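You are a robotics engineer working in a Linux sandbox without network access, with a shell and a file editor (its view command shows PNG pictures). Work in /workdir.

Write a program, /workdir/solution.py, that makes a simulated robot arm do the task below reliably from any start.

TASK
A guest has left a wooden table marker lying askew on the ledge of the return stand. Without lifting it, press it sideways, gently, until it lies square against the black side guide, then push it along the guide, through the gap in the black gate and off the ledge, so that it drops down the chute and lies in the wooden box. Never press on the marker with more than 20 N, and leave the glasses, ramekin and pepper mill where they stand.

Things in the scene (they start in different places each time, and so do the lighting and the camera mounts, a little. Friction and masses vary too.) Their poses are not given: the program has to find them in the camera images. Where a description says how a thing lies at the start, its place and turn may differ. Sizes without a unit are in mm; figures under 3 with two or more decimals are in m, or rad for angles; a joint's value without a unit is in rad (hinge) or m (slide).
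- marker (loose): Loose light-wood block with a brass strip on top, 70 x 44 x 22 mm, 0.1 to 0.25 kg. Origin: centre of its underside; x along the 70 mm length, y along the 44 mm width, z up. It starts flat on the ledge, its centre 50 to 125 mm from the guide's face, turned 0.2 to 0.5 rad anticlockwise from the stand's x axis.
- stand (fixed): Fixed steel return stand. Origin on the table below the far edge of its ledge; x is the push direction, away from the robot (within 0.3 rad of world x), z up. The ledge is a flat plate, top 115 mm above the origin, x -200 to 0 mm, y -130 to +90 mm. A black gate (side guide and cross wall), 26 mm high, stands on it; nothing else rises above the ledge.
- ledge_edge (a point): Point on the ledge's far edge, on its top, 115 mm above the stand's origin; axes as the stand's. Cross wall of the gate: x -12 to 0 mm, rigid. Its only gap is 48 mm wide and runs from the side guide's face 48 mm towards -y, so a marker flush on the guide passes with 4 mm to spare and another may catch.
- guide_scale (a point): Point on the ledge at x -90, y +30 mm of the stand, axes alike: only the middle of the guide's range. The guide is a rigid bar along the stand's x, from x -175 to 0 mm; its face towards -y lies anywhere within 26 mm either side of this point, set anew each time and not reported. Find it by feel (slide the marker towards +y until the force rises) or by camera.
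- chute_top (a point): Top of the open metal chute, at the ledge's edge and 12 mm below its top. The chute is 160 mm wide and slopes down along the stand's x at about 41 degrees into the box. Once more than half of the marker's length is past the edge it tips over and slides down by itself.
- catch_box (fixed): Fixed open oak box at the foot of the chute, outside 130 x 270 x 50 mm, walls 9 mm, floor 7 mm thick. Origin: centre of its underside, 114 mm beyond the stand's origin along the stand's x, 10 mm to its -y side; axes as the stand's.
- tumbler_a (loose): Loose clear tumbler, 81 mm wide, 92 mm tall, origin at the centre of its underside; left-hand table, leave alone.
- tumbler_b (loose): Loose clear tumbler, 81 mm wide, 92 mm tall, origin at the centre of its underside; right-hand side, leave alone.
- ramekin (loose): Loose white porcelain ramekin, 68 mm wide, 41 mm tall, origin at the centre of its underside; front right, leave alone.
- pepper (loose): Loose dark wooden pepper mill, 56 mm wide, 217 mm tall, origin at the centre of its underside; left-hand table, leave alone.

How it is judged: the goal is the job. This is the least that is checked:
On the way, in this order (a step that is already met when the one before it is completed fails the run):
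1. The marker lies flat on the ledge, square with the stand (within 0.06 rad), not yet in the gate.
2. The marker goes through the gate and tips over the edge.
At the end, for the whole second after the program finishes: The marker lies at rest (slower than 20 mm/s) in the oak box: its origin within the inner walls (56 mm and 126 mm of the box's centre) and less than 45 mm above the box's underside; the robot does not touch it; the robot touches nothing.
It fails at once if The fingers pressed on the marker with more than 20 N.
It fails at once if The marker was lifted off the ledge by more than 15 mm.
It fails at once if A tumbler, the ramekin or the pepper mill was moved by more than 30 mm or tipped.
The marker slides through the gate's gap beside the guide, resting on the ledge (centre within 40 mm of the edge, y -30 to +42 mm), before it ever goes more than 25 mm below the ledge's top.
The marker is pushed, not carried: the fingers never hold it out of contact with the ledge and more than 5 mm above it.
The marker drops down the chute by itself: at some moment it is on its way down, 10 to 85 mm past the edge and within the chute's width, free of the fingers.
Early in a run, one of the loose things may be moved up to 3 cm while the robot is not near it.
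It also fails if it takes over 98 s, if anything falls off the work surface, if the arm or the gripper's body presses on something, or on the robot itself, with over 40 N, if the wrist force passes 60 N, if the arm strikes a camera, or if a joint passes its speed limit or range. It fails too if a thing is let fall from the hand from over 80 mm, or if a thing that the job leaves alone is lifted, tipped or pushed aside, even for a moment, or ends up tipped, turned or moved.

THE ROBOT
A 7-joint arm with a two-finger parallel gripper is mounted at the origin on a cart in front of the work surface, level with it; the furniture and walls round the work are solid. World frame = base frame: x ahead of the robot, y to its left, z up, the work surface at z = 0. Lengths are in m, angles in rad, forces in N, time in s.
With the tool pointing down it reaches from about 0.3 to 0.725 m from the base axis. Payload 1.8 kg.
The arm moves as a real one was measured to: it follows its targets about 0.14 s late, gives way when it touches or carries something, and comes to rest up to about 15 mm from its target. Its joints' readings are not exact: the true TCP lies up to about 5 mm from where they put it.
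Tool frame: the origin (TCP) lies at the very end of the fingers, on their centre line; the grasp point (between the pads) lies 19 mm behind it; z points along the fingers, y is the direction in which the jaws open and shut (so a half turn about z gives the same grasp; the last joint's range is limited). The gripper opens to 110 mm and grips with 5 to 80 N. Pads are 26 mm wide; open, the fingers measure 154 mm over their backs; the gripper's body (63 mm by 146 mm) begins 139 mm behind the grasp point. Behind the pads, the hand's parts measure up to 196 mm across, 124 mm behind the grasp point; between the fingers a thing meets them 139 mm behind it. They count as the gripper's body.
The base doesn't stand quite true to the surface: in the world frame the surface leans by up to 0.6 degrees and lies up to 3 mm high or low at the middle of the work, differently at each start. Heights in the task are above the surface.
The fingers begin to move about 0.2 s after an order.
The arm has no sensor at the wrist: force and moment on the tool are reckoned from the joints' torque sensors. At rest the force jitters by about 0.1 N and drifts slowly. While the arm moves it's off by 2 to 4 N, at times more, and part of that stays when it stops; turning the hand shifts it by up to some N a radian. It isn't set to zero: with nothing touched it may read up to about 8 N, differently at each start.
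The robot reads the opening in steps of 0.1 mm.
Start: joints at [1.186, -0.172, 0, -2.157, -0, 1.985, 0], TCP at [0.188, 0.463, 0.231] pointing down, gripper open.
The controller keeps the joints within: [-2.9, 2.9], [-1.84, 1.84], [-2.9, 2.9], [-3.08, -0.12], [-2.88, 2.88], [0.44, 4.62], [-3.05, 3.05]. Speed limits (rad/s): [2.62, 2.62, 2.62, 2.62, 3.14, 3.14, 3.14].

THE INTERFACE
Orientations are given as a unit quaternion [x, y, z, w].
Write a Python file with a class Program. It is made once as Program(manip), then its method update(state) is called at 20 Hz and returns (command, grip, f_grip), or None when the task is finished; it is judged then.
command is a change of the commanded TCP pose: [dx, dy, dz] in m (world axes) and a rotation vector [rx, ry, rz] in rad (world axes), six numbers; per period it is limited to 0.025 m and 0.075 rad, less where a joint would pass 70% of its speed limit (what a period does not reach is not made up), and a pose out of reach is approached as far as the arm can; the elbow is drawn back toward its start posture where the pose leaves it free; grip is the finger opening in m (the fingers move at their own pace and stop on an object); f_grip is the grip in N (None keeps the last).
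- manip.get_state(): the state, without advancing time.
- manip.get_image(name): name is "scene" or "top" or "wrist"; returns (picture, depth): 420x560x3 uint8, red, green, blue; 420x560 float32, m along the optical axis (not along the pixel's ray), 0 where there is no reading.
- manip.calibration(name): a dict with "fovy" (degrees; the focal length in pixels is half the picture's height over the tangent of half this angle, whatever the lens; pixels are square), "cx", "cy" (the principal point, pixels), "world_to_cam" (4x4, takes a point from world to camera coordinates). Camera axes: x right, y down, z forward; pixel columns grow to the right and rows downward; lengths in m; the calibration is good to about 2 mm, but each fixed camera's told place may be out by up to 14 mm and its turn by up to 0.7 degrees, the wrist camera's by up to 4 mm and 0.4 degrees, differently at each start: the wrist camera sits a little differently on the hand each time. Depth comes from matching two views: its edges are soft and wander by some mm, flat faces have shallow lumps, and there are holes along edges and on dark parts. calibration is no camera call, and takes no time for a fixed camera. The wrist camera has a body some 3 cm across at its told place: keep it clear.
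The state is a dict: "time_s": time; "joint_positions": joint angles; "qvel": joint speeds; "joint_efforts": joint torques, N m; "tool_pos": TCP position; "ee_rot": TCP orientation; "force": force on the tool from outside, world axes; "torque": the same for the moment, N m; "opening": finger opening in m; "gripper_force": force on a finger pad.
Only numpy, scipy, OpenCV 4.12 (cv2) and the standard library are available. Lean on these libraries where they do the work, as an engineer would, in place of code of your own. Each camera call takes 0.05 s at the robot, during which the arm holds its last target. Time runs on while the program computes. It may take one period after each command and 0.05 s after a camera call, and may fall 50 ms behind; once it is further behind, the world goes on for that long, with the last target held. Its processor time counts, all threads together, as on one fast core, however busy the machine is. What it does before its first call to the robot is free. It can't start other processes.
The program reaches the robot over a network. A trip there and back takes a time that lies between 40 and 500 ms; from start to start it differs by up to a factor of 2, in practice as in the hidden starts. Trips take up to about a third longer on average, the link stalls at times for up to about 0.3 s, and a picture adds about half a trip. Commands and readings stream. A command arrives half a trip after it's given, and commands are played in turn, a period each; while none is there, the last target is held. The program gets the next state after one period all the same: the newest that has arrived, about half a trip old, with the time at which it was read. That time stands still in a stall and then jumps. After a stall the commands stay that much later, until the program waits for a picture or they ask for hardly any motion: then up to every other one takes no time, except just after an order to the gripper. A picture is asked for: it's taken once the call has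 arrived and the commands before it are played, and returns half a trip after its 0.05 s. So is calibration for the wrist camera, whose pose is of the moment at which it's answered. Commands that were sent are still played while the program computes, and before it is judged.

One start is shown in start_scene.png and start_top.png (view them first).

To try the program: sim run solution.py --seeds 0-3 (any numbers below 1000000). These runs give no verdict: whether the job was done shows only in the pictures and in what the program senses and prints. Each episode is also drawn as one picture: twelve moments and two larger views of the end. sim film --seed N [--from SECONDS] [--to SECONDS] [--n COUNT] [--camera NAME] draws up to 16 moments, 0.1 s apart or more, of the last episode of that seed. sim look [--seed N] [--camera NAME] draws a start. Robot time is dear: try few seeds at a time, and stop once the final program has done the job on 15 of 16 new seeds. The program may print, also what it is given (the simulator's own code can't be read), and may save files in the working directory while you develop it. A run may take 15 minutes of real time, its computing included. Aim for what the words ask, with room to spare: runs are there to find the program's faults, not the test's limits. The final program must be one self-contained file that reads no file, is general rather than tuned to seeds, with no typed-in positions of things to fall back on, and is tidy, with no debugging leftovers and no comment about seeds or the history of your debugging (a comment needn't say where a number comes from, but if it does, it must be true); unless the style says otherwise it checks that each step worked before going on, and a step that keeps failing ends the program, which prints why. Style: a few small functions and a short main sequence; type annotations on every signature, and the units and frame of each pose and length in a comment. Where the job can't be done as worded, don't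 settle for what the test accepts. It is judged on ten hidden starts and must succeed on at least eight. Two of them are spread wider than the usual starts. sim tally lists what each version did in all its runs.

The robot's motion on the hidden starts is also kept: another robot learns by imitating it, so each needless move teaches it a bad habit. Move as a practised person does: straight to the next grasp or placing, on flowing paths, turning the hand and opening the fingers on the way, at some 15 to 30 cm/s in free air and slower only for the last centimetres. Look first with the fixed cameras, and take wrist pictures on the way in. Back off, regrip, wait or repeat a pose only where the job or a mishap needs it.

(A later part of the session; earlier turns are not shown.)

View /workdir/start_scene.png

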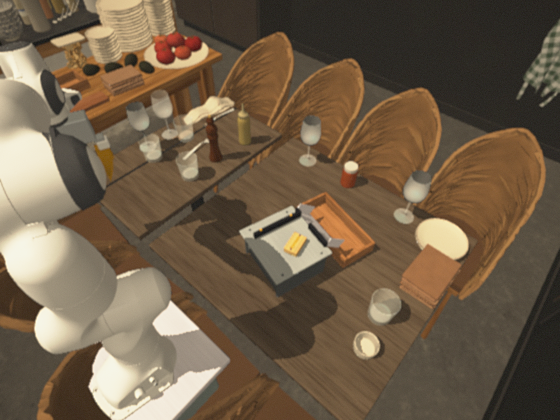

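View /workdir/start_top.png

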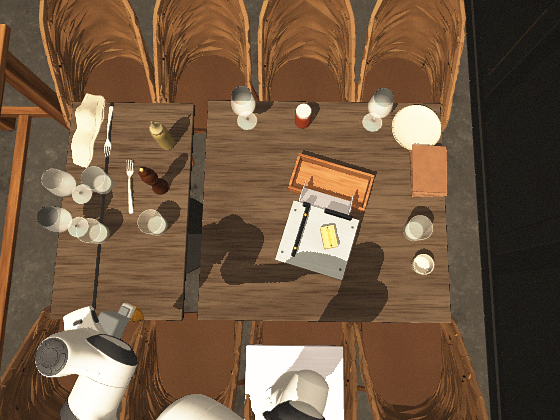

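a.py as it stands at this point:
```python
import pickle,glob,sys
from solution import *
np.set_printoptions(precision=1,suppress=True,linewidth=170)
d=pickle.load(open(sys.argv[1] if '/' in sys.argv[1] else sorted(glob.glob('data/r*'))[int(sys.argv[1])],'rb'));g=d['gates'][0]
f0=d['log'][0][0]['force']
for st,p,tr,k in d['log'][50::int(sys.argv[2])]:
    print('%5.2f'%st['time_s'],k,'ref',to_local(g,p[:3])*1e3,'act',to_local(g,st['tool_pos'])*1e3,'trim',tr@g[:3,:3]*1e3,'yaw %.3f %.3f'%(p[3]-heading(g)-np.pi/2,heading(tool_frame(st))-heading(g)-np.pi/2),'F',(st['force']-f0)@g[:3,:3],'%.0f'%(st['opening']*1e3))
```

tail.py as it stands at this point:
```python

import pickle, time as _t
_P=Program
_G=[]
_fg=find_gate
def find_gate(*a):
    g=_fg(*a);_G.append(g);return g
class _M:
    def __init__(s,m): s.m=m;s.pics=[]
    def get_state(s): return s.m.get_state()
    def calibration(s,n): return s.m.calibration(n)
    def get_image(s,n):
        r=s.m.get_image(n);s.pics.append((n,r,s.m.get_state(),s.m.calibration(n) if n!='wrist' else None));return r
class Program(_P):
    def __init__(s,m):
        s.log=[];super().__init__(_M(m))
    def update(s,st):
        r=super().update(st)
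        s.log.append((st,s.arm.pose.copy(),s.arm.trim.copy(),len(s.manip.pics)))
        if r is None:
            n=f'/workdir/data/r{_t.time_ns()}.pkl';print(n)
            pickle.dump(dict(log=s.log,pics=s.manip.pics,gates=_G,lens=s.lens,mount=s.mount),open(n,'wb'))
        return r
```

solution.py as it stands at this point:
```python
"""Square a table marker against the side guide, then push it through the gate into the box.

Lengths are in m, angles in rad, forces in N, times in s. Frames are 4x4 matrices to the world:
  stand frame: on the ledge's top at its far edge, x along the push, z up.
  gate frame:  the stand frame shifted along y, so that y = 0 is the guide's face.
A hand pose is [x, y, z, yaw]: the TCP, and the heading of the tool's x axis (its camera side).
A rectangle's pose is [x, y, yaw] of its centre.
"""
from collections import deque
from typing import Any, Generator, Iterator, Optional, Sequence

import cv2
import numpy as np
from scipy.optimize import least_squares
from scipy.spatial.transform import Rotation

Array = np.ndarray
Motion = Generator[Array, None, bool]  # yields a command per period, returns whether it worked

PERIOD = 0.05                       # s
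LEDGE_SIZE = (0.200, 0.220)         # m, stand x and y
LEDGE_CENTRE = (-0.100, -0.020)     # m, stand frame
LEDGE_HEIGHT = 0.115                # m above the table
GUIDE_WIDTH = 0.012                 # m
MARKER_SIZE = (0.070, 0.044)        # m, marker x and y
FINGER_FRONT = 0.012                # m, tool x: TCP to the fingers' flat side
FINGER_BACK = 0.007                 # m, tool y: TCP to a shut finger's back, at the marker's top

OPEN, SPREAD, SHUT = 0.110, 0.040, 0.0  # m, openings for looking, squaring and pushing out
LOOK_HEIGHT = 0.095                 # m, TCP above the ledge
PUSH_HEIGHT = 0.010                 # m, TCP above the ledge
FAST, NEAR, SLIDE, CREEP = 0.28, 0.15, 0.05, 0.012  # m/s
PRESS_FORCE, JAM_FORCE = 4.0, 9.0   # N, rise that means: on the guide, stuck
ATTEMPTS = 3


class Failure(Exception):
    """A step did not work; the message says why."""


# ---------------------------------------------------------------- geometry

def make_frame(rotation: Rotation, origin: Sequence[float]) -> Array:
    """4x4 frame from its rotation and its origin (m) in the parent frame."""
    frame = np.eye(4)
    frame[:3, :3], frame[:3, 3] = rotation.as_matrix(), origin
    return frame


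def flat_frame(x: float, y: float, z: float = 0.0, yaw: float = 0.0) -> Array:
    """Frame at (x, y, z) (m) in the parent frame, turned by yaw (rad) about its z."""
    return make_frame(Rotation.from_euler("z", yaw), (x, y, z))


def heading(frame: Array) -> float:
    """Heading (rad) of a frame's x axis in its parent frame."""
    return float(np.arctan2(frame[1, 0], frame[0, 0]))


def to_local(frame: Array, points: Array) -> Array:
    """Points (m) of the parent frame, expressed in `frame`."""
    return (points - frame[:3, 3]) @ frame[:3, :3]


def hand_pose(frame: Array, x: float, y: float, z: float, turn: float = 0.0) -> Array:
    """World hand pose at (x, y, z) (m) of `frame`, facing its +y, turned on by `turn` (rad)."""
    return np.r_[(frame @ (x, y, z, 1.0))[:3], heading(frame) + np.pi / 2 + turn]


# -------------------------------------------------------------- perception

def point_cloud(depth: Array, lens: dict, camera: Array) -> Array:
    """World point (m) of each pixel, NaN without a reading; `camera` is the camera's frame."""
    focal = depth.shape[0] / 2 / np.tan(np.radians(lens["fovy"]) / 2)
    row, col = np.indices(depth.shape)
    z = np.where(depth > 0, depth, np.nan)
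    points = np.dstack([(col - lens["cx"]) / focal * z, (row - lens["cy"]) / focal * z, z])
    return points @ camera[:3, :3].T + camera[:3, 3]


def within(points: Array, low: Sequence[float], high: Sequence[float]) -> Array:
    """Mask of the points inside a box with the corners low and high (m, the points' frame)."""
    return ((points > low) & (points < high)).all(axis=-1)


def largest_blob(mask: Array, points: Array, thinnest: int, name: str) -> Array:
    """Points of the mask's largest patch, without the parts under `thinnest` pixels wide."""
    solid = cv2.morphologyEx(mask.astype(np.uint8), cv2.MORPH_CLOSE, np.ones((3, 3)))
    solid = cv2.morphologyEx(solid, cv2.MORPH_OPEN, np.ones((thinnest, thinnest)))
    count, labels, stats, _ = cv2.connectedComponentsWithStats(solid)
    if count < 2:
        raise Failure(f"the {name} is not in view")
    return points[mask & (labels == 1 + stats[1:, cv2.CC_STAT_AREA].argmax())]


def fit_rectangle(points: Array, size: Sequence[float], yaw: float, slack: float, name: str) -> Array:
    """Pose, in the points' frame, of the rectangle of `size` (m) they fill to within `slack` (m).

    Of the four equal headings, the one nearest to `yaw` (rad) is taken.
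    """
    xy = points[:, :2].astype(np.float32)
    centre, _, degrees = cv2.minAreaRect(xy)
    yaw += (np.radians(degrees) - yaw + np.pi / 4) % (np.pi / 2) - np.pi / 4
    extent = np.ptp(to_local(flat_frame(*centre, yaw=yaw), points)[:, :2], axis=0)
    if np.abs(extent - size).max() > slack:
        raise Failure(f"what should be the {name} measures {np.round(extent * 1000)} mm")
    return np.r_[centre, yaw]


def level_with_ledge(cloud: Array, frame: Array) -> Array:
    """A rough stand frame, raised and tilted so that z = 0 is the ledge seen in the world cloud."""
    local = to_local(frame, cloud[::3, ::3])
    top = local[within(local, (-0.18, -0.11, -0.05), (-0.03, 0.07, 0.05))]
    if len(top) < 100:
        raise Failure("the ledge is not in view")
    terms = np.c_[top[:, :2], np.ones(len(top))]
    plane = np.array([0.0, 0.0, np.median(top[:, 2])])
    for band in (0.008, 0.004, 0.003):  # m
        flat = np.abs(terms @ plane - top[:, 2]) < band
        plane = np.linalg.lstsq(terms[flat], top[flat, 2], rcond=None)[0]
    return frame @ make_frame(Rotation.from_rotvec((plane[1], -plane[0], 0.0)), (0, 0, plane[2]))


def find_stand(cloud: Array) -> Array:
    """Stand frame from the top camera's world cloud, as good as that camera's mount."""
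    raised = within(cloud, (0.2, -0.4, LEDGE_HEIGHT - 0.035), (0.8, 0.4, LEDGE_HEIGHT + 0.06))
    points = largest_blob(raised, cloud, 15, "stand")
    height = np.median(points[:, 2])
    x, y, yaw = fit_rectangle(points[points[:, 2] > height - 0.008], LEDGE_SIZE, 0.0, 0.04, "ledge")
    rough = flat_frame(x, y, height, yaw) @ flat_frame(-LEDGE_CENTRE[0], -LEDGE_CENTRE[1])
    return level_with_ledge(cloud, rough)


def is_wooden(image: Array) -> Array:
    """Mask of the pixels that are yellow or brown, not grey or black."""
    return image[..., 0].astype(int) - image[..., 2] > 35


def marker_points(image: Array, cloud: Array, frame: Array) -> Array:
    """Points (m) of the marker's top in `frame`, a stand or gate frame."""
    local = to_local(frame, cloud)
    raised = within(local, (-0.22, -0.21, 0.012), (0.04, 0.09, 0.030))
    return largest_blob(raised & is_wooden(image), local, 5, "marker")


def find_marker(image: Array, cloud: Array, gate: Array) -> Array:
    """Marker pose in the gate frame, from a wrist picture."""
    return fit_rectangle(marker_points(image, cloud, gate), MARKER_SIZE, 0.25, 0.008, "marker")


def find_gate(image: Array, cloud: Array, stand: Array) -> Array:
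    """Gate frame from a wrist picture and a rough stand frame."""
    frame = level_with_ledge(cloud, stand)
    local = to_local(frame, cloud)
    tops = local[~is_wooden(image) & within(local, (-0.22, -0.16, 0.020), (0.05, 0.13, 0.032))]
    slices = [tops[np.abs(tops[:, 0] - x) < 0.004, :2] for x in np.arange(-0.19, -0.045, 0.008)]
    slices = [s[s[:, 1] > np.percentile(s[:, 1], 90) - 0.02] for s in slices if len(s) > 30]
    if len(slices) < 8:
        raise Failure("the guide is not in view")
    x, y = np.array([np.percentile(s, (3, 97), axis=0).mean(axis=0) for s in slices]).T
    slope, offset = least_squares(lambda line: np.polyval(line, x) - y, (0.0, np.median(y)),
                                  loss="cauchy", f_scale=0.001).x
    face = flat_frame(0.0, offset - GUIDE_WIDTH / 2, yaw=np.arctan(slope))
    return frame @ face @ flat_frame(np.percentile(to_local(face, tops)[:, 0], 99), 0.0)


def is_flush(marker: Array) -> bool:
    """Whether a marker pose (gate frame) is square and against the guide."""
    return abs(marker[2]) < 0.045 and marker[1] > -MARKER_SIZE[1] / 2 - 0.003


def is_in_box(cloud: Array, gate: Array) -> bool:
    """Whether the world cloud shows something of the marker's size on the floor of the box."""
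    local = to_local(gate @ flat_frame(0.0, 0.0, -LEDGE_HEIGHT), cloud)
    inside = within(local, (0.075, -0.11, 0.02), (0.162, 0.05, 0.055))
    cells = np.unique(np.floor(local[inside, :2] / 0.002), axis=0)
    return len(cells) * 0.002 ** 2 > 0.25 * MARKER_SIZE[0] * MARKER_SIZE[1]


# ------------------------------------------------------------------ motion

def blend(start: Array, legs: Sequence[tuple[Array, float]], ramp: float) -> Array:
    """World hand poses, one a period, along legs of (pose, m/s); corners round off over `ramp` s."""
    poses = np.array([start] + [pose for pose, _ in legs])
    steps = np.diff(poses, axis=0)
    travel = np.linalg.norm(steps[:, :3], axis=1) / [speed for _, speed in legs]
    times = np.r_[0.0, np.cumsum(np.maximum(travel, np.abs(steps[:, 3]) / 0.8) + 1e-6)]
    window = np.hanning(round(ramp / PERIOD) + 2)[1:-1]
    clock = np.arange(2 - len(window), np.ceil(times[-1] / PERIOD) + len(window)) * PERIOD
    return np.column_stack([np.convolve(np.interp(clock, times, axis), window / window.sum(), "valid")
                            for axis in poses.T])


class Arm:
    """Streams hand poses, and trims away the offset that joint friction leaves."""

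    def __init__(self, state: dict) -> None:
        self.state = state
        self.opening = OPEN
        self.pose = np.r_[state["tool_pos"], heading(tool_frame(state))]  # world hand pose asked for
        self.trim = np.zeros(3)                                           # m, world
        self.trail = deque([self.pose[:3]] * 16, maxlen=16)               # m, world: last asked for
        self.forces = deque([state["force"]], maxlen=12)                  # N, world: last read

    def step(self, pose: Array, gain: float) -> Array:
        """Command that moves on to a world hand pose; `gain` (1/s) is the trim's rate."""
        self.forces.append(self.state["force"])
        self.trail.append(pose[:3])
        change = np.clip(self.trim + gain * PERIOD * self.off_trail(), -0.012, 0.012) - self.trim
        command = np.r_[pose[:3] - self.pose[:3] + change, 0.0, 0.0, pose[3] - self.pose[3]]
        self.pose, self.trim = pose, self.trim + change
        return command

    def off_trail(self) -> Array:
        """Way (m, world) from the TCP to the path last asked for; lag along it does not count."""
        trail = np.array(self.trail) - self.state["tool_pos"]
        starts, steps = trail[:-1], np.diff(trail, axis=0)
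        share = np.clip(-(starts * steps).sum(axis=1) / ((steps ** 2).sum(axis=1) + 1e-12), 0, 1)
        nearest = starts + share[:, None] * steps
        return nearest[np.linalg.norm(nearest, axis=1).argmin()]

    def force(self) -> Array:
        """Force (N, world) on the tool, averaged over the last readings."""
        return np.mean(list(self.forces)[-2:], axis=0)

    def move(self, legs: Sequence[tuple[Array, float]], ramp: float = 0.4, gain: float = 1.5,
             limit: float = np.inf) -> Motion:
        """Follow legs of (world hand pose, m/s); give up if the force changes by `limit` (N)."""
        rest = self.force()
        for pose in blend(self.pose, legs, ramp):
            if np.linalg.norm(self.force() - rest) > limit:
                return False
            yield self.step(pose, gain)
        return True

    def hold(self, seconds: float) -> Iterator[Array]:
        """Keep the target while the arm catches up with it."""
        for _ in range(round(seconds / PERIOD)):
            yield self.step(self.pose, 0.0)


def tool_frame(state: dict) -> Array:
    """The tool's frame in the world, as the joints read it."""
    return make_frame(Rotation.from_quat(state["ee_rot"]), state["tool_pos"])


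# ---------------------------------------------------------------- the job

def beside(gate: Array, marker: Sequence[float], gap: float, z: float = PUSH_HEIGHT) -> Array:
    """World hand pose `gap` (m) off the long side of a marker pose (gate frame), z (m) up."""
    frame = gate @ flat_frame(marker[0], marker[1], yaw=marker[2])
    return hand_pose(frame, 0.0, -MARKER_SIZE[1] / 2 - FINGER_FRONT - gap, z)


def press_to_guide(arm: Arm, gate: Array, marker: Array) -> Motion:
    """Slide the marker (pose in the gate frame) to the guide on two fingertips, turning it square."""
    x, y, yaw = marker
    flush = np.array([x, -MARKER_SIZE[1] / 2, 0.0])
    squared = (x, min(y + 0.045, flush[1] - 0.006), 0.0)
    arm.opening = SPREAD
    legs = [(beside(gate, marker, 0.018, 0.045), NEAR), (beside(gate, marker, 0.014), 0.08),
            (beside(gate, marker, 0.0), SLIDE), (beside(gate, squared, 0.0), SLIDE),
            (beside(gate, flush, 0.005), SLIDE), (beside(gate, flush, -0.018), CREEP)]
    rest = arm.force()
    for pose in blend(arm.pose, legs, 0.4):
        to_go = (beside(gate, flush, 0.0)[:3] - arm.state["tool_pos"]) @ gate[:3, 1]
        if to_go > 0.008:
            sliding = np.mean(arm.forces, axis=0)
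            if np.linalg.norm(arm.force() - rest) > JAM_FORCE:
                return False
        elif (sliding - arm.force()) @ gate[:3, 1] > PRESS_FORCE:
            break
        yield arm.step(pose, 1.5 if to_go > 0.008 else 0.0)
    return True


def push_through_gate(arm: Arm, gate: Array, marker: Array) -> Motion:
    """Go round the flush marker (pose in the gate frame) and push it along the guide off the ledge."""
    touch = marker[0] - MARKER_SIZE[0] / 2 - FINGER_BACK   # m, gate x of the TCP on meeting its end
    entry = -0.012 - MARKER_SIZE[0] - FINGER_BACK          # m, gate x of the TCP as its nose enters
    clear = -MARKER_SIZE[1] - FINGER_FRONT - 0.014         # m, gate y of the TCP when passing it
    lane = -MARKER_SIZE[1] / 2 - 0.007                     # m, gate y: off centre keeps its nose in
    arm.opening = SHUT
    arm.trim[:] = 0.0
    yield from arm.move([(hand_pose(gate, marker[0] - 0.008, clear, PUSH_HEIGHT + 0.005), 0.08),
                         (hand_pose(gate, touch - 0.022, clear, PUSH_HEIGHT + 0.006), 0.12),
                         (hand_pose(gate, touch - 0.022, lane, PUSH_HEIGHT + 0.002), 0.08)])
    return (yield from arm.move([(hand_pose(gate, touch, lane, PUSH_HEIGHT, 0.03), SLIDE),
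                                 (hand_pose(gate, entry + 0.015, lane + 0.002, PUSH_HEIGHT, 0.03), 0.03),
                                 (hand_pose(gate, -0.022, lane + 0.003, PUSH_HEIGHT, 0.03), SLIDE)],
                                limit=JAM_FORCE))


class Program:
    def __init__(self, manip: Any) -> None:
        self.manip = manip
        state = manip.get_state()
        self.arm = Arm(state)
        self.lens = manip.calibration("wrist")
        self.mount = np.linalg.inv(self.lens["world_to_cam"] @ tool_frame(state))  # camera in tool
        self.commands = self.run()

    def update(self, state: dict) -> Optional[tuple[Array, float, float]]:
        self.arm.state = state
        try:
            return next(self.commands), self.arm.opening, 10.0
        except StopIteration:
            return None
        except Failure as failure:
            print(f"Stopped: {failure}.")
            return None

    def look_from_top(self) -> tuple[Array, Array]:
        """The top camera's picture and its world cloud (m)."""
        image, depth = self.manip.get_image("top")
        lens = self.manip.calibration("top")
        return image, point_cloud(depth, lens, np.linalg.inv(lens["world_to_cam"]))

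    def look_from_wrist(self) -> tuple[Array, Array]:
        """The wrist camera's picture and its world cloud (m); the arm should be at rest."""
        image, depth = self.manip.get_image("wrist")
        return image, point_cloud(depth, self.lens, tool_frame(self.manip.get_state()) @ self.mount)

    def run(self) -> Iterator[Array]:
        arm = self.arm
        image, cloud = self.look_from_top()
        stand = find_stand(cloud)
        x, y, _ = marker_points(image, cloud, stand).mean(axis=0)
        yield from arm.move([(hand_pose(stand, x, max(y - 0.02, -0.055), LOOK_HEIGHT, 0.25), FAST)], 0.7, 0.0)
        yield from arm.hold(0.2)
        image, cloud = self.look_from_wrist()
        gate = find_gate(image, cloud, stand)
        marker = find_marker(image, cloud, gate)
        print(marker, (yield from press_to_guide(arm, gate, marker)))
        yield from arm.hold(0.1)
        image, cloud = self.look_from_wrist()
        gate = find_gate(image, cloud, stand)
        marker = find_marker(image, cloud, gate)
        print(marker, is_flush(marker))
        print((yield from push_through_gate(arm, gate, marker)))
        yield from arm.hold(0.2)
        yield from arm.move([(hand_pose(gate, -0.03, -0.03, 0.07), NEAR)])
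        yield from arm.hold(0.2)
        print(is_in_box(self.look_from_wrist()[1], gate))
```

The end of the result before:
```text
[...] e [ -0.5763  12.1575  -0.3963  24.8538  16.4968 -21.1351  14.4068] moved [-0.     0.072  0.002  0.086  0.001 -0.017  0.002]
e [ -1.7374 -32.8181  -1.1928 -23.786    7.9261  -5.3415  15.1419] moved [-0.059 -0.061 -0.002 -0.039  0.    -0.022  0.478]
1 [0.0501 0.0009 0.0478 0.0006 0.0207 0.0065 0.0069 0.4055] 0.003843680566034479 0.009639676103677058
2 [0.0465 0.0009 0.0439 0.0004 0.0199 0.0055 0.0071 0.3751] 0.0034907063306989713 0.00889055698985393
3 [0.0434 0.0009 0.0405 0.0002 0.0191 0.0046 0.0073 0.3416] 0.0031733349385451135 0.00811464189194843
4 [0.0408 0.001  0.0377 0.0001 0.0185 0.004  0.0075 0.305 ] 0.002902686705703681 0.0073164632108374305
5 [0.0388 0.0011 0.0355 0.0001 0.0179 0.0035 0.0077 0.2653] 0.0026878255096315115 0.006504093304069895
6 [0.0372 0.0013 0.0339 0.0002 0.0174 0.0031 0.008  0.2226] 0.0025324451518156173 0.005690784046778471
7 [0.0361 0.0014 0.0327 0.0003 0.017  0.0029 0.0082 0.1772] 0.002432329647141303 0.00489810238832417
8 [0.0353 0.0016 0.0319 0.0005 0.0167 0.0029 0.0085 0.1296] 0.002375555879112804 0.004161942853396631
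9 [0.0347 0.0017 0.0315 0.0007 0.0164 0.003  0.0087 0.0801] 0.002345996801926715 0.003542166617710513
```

```bash
cd /workdir; cat > fit2.py <<'E'
exec(open('fit.py').read().split('for f in')[0])
sets=[]
for f in sorted(glob.glob('data/q*')):
    log,_=pickle.load(open(f,'rb'));rows=[];s=np.zeros(7)
    for i in range(1,len(log)):
        st=log[i][0];s=np.clip(s+(st['joint_positions']-log[i-1][0]['joint_positions'])/.001,-1,1)
        if i<70 or st['time_s']-log[i-10][0]['time_s']>.62 or st['time_s']>18:continue
        J,_=jac(st['joint_positions'],st['tool_pos'])
        E=[np.r_[log[i-D][1]-st['tool_pos'],(Rotation.from_euler('z',log[i-D][2])*Rotation.from_euler('x',np.pi)*Rotation.from_quat(st['ee_rot']).inv()).as_rotvec()] for D in range(10)]
        rows.append((J,s,st['qvel'],E,st['tool_pos'],st['ee_rot']))
    W=np.r_[1,1,1,.2,.2,.2]
    for kx in (0,400,750):
      for D in (4,6,8):
        A=[];b=[]
        for J,s,v,E,p,r in rows:
            Jf=J.copy();off=-Rotation.from_quat(r).as_matrix()[:,2]*.2413;Jf[:3]+=np.cross(J[3:].T,off).T
            K=np.diag([40,30,50,25,35,25,10.])+(Jf.T@np.diag([kx]*3+[15]*3)@Jf if kx else 0);C=J@np.linalg.inv(K)
            A.append(W[:,None]*np.c_[C*s,J@v,np.eye(6)]);b.append(W*E[D])
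        A=np.vstack(A);b=np.hstack(b);x=np.linalg.lstsq(A,b,rcond=None)[0];print(kx,D,x[:8].round(2),((A@x-b).reshape(-1,6).std(0)*1e3).round(1))
    print(np.linalg.inv(C[:3]@J[:3].T).diagonal(), 1/(C[:3]@J[:3].T).diagonal())
E
python fit2.py
```

```text
0 4 [1.15 0.1  0.85 0.04 1.89 0.08 0.09 0.28] [4.6 1.7 2.7 0.5 1.6 1.9]
0 6 [0.73 0.11 0.48 0.06 2.23 0.08 0.09 0.19] [3.5 1.5 1.9 0.5 1.6 1.7]
0 8 [0.49 0.12 0.29 0.08 2.45 0.07 0.1  0.09] [3.  1.5 1.4 0.5 1.5 1.5]
400 4 [ 5.91  0.8  -3.82  0.27  1.54  0.29  0.25  0.26] [4.5 1.6 2.4 0.5 1.3 1.8]
400 6 [ 4.52  1.   -2.82  0.43  1.6   0.28  0.27  0.17] [3.1 1.3 1.7 0.5 1.1 1.6]
400 8 [ 3.25  1.16 -1.82  0.57  1.46  0.27  0.29  0.07] [2.1 1.2 1.2 0.5 0.9 1.4]
750 4 [ 7.6   1.21 -6.37  0.57  1.11  0.29  0.26  0.26] [4.5 1.5 2.4 0.6 1.1 1.8]
750 6 [ 5.68  1.53 -4.83  0.8   1.23  0.26  0.28  0.17] [3.1 1.2 1.7 0.5 0.9 1.6]
750 8 [ 3.93  1.77 -3.32  1.    1.13  0.24  0.3   0.07] [2.1 1.2 1.1 0.5 0.7 1.4]
[417.8256 444.9102 893.2067] [392.5825 444.616  838.7455]
0 4 [1.76 0.1  1.55 0.04 1.4  0.06 0.09 0.31] [4.5 2.2 3.  0.5 2.1 1.2]
0 6 [1.28 0.12 1.27 0.06 1.96 0.03 0.09 0.22] [3.3 2.1 2.4 0.5 2.  1. ]
0 8 [0.92 0.14 1.09 0.08 2.37 0.01 0.1  0.13] [2.6 2.1 2.  0.5 2.  0.8]
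400 4 [ 5.6   0.89 -2.1   0.62  0.06  0.4   0.27  0.27] [4.1 1.7 2.9 0.5 1.6 1.2]
400 6 [ 5.01  1.   -1.46  0.68  0.64  0.34  0.28  0.18] [2.9 1.4 2.3 0.4 1.4 1. ]
400 8 [ 4.34  1.11 -0.68  0.76  0.87  0.31  0.3   0.08] [2.1 1.4 1.9 0.3 1.2 0.8]
750 4 [ 7.12  1.28 -4.03  1.1  -0.47  0.35  0.27  0.27] [4.1 1.7 2.9 0.6 1.3 1.2]
750 6 [ 6.22  1.45 -3.12  1.18  0.2   0.28  0.28  0.19] [2.9 1.5 2.3 0.5 1.1 1.1]
750 8 [ 5.26  1.61 -2.07  1.28  0.54  0.23  0.3   0.09] [2.1 1.5 1.9 0.4 0.9 0.9]
[431.665  464.7677 919.8353] [400.5317 463.1642 851.9015]
```

```bash
cd /workdir; python - <<'E'
s=open('solution.py').read()
a=s.index('Array = np');b=s.index('class Failure')
s=s[:a]+'''Array = np.ndarray
Commands = Iterator[Array]          # one change of the commanded pose per period
Leg = tuple[Array, float]           # world hand pose to go to, and the speed (m/s) of getting there

PERIOD = 0.05                       # s
LEDGE_SIZE = (0.200, 0.220)         # m, stand x and y
LEDGE_CENTRE = (-0.100, -0.020)     # m, stand frame
LEDGE_HEIGHT = 0.115                # m above the table
GUIDE_WIDTH = 0.012                 # m, gate y
WALL_X = -0.012                     # m, gate x of the cross wall's near face
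MARKER_SIZE = (0.070, 0.044)        # m, marker x and y
FINGER_FRONT = 0.012                # m, tool x: TCP to the fingers' flat side
FINGER_BACK = 0.007                 # m, tool y: a finger's thickness level with the marker's top

OPEN, SPREAD, SHUT = 0.110, 0.034, 0.0            # m, openings to look, to square and to push out
LOOK_HEIGHT, PUSH_HEIGHT = 0.095, 0.012           # m, TCP above the ledge
FAST, NEAR, SLIDE, CREEP = 0.28, 0.15, 0.05, 0.02  # m/s
PRESS_DEPTH = 0.011                 # m, target beyond flush; the arm gives way at about 0.5 N/mm
FORCE_LIMIT = 7.0                   # N, resistance that ends a push
GRIP_FORCE = 10.0                   # N
TRIM_RATE = 1.5                     # 1/s
ATTEMPTS = 3


'''+s[b:]
s=s.replace('Any, Generator, Iterator','Any, Iterator')
s=s.replace('''def hand_pose(''','''def tool_frame(state: dict) -> Array:
    """The tool's frame in the world, as the joints read it."""
    return make_frame(Rotation.from_quat(state["ee_rot"]), state["tool_pos"])


def hand_pose(''')
s=s.replace('''def find_marker(image: Array, cloud: Array, gate: Array) -> Array:
    """Marker pose in the gate frame, from a wrist picture."""
    return fit_rectangle(marker_points(image, cloud, gate), MARKER_SIZE, 0.25, 0.008, "marker")


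''','')
s=s[:s.index('def blend')]+'''def blend(start: Array, legs: Sequence[Leg], ramp: float) -> Array:
    """World hand poses, one a period, along the legs; changes of speed are spread over `ramp` (s)."""
    poses = np.array([start] + [pose for pose, _ in legs])
    steps = np.diff(poses, axis=0)
    travel = np.linalg.norm(steps[:, :3], axis=1) / [speed for _, speed in legs]
    turning = np.abs(steps[:, 3]) / 0.8  # s, at 0.8 rad/s
    times = np.r_[0.0, np.cumsum(np.maximum(travel, turning) + 1e-6)]
    window = np.hanning(round(ramp / PERIOD) + 2)[1:-1]
    clock = np.arange(2 - len(window), np.ceil(times[-1] / PERIOD) + len(window)) * PERIOD
    return np.column_stack([np.convolve(np.interp(clock, times, axis), window / window.sum(), "valid")
                            for axis in poses.T])


class Arm:
    """Streams hand poses, and trims away the offset that joint friction leaves."""

    def __init__(self, state: dict) -> None:
        self.state = state
        self.opening = OPEN                                               # m
        self.pose = np.r_[state["tool_pos"], heading(tool_frame(state))]  # world hand pose asked for
        self.trim = np.zeros(3)                                           # m, world: added to it
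        self.trail = deque([self.pose[:3]] * 20, maxlen=20)               # m, world: last asked for
        self.free_force = state["force"]                                  # N, world: touching nothing

    def off_trail(self) -> Array:
        """Way (m, world) from the TCP to the path last asked for; lag along it does not count."""
        trail = np.array(self.trail) - self.state["tool_pos"]
        starts, steps = trail[:-1], np.diff(trail, axis=0)
        share = np.clip(-(starts * steps).sum(axis=1) / ((steps ** 2).sum(axis=1) + 1e-12), 0, 1)
        nearest = starts + share[:, None] * steps
        return nearest[np.linalg.norm(nearest, axis=1).argmin()]

    def step(self, pose: Array, trim_rate: float) -> Array:
        """Command that moves on to a world hand pose, trimming at `trim_rate` (1/s)."""
        self.trail.append(pose[:3])
        trim = np.clip(self.trim + trim_rate * PERIOD * self.off_trail(), -0.010, 0.010)
        change = pose - self.pose
        command = np.r_[change[:3] + trim - self.trim, 0.0, 0.0, change[3]]
        self.pose, self.trim = pose, trim
        return command

    def begin(self) -> Array:
        """Drop the last move's trim and trail; returns the world hand pose now commanded."""
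        self.pose, self.trim = self.pose + np.r_[self.trim, 0.0], np.zeros(3)
        self.trail.extend([self.state["tool_pos"]] * len(self.trail))
        return self.pose

    def fly(self, legs: Sequence[Leg]) -> Commands:
        """Follow the legs through free air."""
        for pose in blend(self.begin(), legs, 0.7):
            yield self.step(pose, 0.0)

    def push(self, legs: Sequence[Leg], direction: Array) -> Generator[Array, None, bool]:
        """Follow the legs closely; stop and return False if resisted along a world unit direction."""
        resistance = deque([0.0, 0.0], maxlen=2)  # N
        for pose in blend(self.begin(), legs, 0.4):
            resistance.append((self.free_force - self.state["force"]) @ direction)
            if min(resistance) > FORCE_LIMIT:
                return False
            yield self.step(pose, TRIM_RATE)
        return True

    def settle(self, seconds: float) -> Commands:
        """Keep the target while the arm catches up with it."""
        for _ in range(round(seconds / PERIOD)):
            yield self.step(self.pose, 0.0)

    def withdraw(self) -> Commands:
        """Take the load off the fingers, then raise them clear of the gate."""
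        here = np.r_[self.state["tool_pos"], self.pose[3]]
        yield from self.fly([(here, NEAR), (here + (0.0, 0.0, 0.05, 0.0), NEAR)])


# ----------------------------------------------------------------- the job

def squaring_legs(gate: Array, marker: Array) -> list[Leg]:
    """Down beside the marker (pose in the gate frame), then slide it to the guide, turning it square."""
    x, y, yaw = marker[0], marker[1], np.clip(marker[2], -0.5, 0.5)
    flush_y = -MARKER_SIZE[1] / 2                                   # m, gate y of its centre
    square_y = max(y, min(y + 0.045, flush_y - 0.006))              # m, gate y where the turn is done
    reach = x + SPREAD / 2 + FINGER_BACK + 0.06 * abs(yaw)          # m, gate x of the far finger's back
    shift = np.clip(WALL_X - 0.008 - reach, -0.014, 0.0)            # m, marker x: clears the cross wall

    def beside(at_y: float, at_yaw: float, gap: float, z: float = PUSH_HEIGHT) -> Array:
        """World hand pose `gap` (m) off the side of the marker at gate y (m) and yaw, z (m) up."""
        return hand_pose(gate @ flat_frame(x, at_y, yaw=at_yaw), shift, flush_y - FINGER_FRONT - gap, z)

    return [(beside(y, yaw, 0.018, 0.045), NEAR), (beside(y, yaw, 0.014), 0.08),
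            (beside(y, yaw, 0.0), SLIDE), (beside(square_y, 0.0, 0.0), SLIDE),
            (beside(flush_y, 0.0, 0.003), SLIDE), (beside(flush_y, 0.0, -PRESS_DEPTH), CREEP)]


def ejecting_legs(gate: Array, marker: Array) -> list[Leg]:
    """Round the flush marker (pose in the gate frame), push it along the guide off the ledge, rise."""
    touch = marker[0] - MARKER_SIZE[0] / 2 - FINGER_BACK    # m, gate x of the TCP on meeting its end
    clear = -MARKER_SIZE[1] - FINGER_FRONT - 0.016          # m, gate y of the TCP when passing it
    lane = -MARKER_SIZE[1] / 2 - 0.006                      # m, gate y: off centre, to keep its nose in
    turn = 0.03                                             # rad, likewise towards the guide
    return [(hand_pose(gate, marker[0] - 0.012, clear, PUSH_HEIGHT + 0.003), 0.10),
            (hand_pose(gate, touch - 0.020, clear, PUSH_HEIGHT + 0.004), 0.12),
            (hand_pose(gate, touch - 0.020, lane, PUSH_HEIGHT + 0.001, turn), 0.08),
            (hand_pose(gate, touch, lane, PUSH_HEIGHT, turn), SLIDE),
            (hand_pose(gate, -0.020, lane + 0.002, PUSH_HEIGHT, turn), 0.04),
            (hand_pose(gate, -0.030, lane, 0.06, turn), NEAR)]


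class Program:
    def __init__(self, manip: Any) -> None:
        self.manip = manip
        state = manip.get_state()
        self.arm = Arm(state)
        self.lens = manip.calibration("wrist")
        self.mount = np.linalg.inv(self.lens["world_to_cam"] @ tool_frame(state))  # camera in tool frame
        self.stand = np.eye(4)          # stand frame, once the top camera has found it
        self.last_seen = np.zeros(3)    # m, stand frame: the marker, once a camera has found it
        self.commands = self.run()

    def update(self, state: dict) -> Optional[tuple[Array, float, float]]:
        self.arm.state = state
        try:
            return next(self.commands), self.arm.opening, GRIP_FORCE
        except StopIteration:
            print("Done: the marker lies in the box.")
        except Failure as failure:
            print(f"Stopped: {failure}.")
        return None

    def survey(self) -> None:
        """Find the stand and the marker roughly, with the top camera."""
        image, depth = self.manip.get_image("top")
        lens = self.manip.calibration("top")
        cloud = point_cloud(depth, lens, np.linalg.inv(lens["world_to_cam"]))
        self.stand = find_stand(cloud)
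        self.last_seen = marker_points(image, cloud, self.stand).mean(axis=0)

    def wrist_view(self) -> tuple[Array, Array]:
        """The wrist camera's picture and its world cloud (m); the arm should be at rest."""
        image, depth = self.manip.get_image("wrist")
        return image, point_cloud(depth, self.lens, tool_frame(self.manip.get_state()) @ self.mount)

    def measure(self) -> tuple[Array, Array]:
        """The gate frame and the marker's pose in it, from the wrist camera."""
        image, cloud = self.wrist_view()
        self.last_seen = marker_points(image, cloud, level_with_ledge(cloud, self.stand)).mean(axis=0)
        gate = find_gate(image, cloud, self.stand)
        return gate, fit_rectangle(marker_points(image, cloud, gate), MARKER_SIZE, 0.25, 0.008, "marker")

    def return_marker(self, look_height: float) -> Commands:
        """One go at the job, starting with a look from `look_height` (m) above the ledge."""
        arm = self.arm
        x, y = self.last_seen[0], max(self.last_seen[1] - 0.02, -0.055)  # m, stand: guide in view too
        arm.opening = OPEN
        yield from arm.fly([(hand_pose(self.stand, x, y, look_height, 0.25), FAST)])
        yield from arm.settle(0.2)
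        gate, marker = self.measure()
        arm.free_force = self.manip.get_state()["force"]

        arm.opening = SPREAD
        yield from arm.push(squaring_legs(gate, marker), gate[:3, 1])
        gate, marker = self.measure()
        if not is_flush(marker):
            raise Failure("the marker does not lie square against the guide")

        arm.opening = SHUT
        if not (yield from arm.push(ejecting_legs(gate, marker), gate[:3, 0])):
            raise Failure("the marker caught on its way through the gate")
        yield from arm.settle(0.2)
        if not is_in_box(self.wrist_view()[1], gate):
            raise Failure("the marker is not seen in the box")

    def run(self) -> Commands:
        """Survey, then do the job; after a mishap, withdraw and start again from a wider view."""
        self.survey()
        for attempt in range(ATTEMPTS):
            try:
                yield from self.return_marker(LOOK_HEIGHT + 0.03 * attempt)
                return
            except Failure as failure:
                print(f"Attempt {attempt + 1}: {failure}.")
                yield from self.arm.withdraw()
        raise Failure(f"{ATTEMPTS} attempts failed")
'''
s=s.replace('Any, Iterator','Any, Generator, Iterator')
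open('solution.py','w').write(s)
t=open('tail.py').read()
t=t.replace('''    def update(s,st):''','''    def measure(s):
        g,m=super().measure();print('gate',g[:3,3].round(4),round(heading(g),3),'marker',m.round(4));return g,m
    def update(s,st):''')
t=t.replace("print(n)","print(n);summ(s)")
t+='''
def summ(s):
    if len(_G)<2: return
    for k in (2,3):
        g=_G[k-2];L=np.array([to_local(g,l[0]['tool_pos']) for l in s.log if l[3]==k])*1e3
        F=np.array([(l[0]['force']-s.arm.free_force)@g[:3,:3] for l in s.log if l[3]==k])
        i=np.argmax(L[:,2]<16) if k==2 else 0
        print(k,'zmin %.1f'%L[:,2].min(),'end',L[-1].round(1),'F',F.min(0).round(1),F.max(0).round(1),end=' ')
        if k==2: print('zmax %.1f'%L[i:,2].max())
        else:
            j=L[:,0].argmin();p=L[j:][(L[j:,0]>-140)&(L[j:,0]<-38)]
            print('xmin %.0f'%L[j,0],'ypass %.1f'%L[np.argmax(L[:,0]<L[j,0]+25),1],'push y',p[:,1].min().round(1),p[:,1].max().round(1),'z',p[:,2].min().round(1),p[:,2].max().round(1),'xmax %.0f'%L[L[:,2]<20,0].max())
    print('q7',min(l[0]['joint_positions'][6] for l in s.log).round(2))
'''
open('tail.py','w').write(t)
E
cat solution.py tail.py > dev.py; sim run dev.py --seeds 0-3
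```

```text
seed 0: ran (16.06 s, 0.05 s of it while the program computed)
  peaks (forces smoothed over 0.04 s; joint_speed as a share of its limit): {'wrist_N': 6.39, 'joint_speed': 0.26}
  printed:
    gate [0.6507 0.0556 0.1201] -0.29 marker [-0.0828 -0.119   0.2479]
    gate [0.6499 0.0559 0.1194] -0.287 marker [-0.0839 -0.0244  0.0019]
    Done: the marker lies in the box.
    /workdir/data/r1799221625537279528.pkl
    2 zmin 9.2 end [-83.2 -55.1  13.8] F [-0.2 -3.3 -0.7] [2.8 1.8 2.2] zmax 14.5
    3 zmin 7.0 end [-27.4 -26.3  36. ] F [-0.5 -5.2 -1. ] [4.2 2.  3.3] xmin -148 ypass -66.8 push y -31.3 -25.0 z 10.9 18.9 xmax -30
    q7 -1.67
seed 1: ran (15.19 s, 0.1 s of it while the program computed)
  peaks (forces smoothed over 0.04 s; joint_speed as a share of its limit): {'wrist_N': 3.76, 'joint_speed': 0.35}
  printed:
    gate [0.5642 0.149  0.1162] 0.273 marker [-0.0978 -0.0797  0.3341]
    gate [0.5645 0.1485 0.1158] 0.27 marker [-0.1082 -0.0249  0.0068]
    Done: the marker lies in the box.
    /workdir/data/r1799221622926464933.pkl
    2 zmin 7.5 end [-98.4 -56.4  12. ] F [-1.3 -4.  -0.8] [1.8 1.8 1.9] zmax 15.3
    3 zmin 8.6 end [-30.8 -26.8  36.5] F [-2.9 -5.2 -1.1] [1.9 0.2 2.4] xmin -165 ypass -70.0 push y -30.0 -26.8 z 11.2 15.1 xmax -34
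    q7 -2.13
seed 2: ran (15.67 s, 0.05 s of it while the program computed)
  peaks (forces smoothed over 0.04 s; joint_speed as a share of its limit): {'wrist_N': 6.15, 'joint_speed': 0.26}
  printed:
    gate [0.6275 0.0045 0.1162] -0.246 marker [-0.0951 -0.0973  0.3927]
    gate [0.6262 0.0035 0.1149] -0.25 marker [-0.0992 -0.0241  0.0154]
    Done: the marker lies in the box.
    /workdir/data/r1799221624803437971.pkl
    2 zmin 6.7 end [-95.3 -55.5  11.1] F [-1.8 -4.7 -2.2] [1.5 2.  1.6] zmax 15.2
    3 zmin 8.0 end [-28.1 -27.1  36.5] F [-2.5 -6.3 -3.2] [1.3 1.7 1.1] xmin -161 ypass -67.1 push y -29.9 -25.6 z 10.8 16.4 xmax -30
    q7 -1.91
seed 3: ran (15.67 s, 0.1 s of it while the program computed)
  peaks (forces smoothed over 0.04 s; joint_speed as a share of its limit): {'wrist_N': 2.84, 'joint_speed': 0.31}
  printed:
    gate [ 0.5789 -0.0707  0.115 ] 0.051 marker [-0.0961 -0.0836  0.4761]
    gate [ 0.5782 -0.0707  0.1141] 0.049 marker [-0.1045 -0.0241 -0.0033]
    Done: the marker lies in the box.
    /workdir/data/r1799221625388739316.pkl
    2 zmin 7.8 end [-95.9 -57.3  13.1] F [-1.1 -4.2 -0.8] [1.8 1.2 2. ] zmax 15.7
    3 zmin 8.1 end [-30.  -28.1  39.3] F [-1.6 -5.1 -2.4] [2.6 0.2 2. ] xmin -162 ypass -71.7 push y -28.3 -27.2 z 11.0 16.2 xmax -33
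    q7 -2.48
seed 0 drawn, picture: /workdir/pics/film_12_0.png
seed 1 drawn, picture: /workdir/pics/film_12_1.png
seed 2 drawn, picture: /workdir/pics/film_12_2.png
seed 3 drawn, picture: /workdir/pics/film_12_3.png
4 run
```

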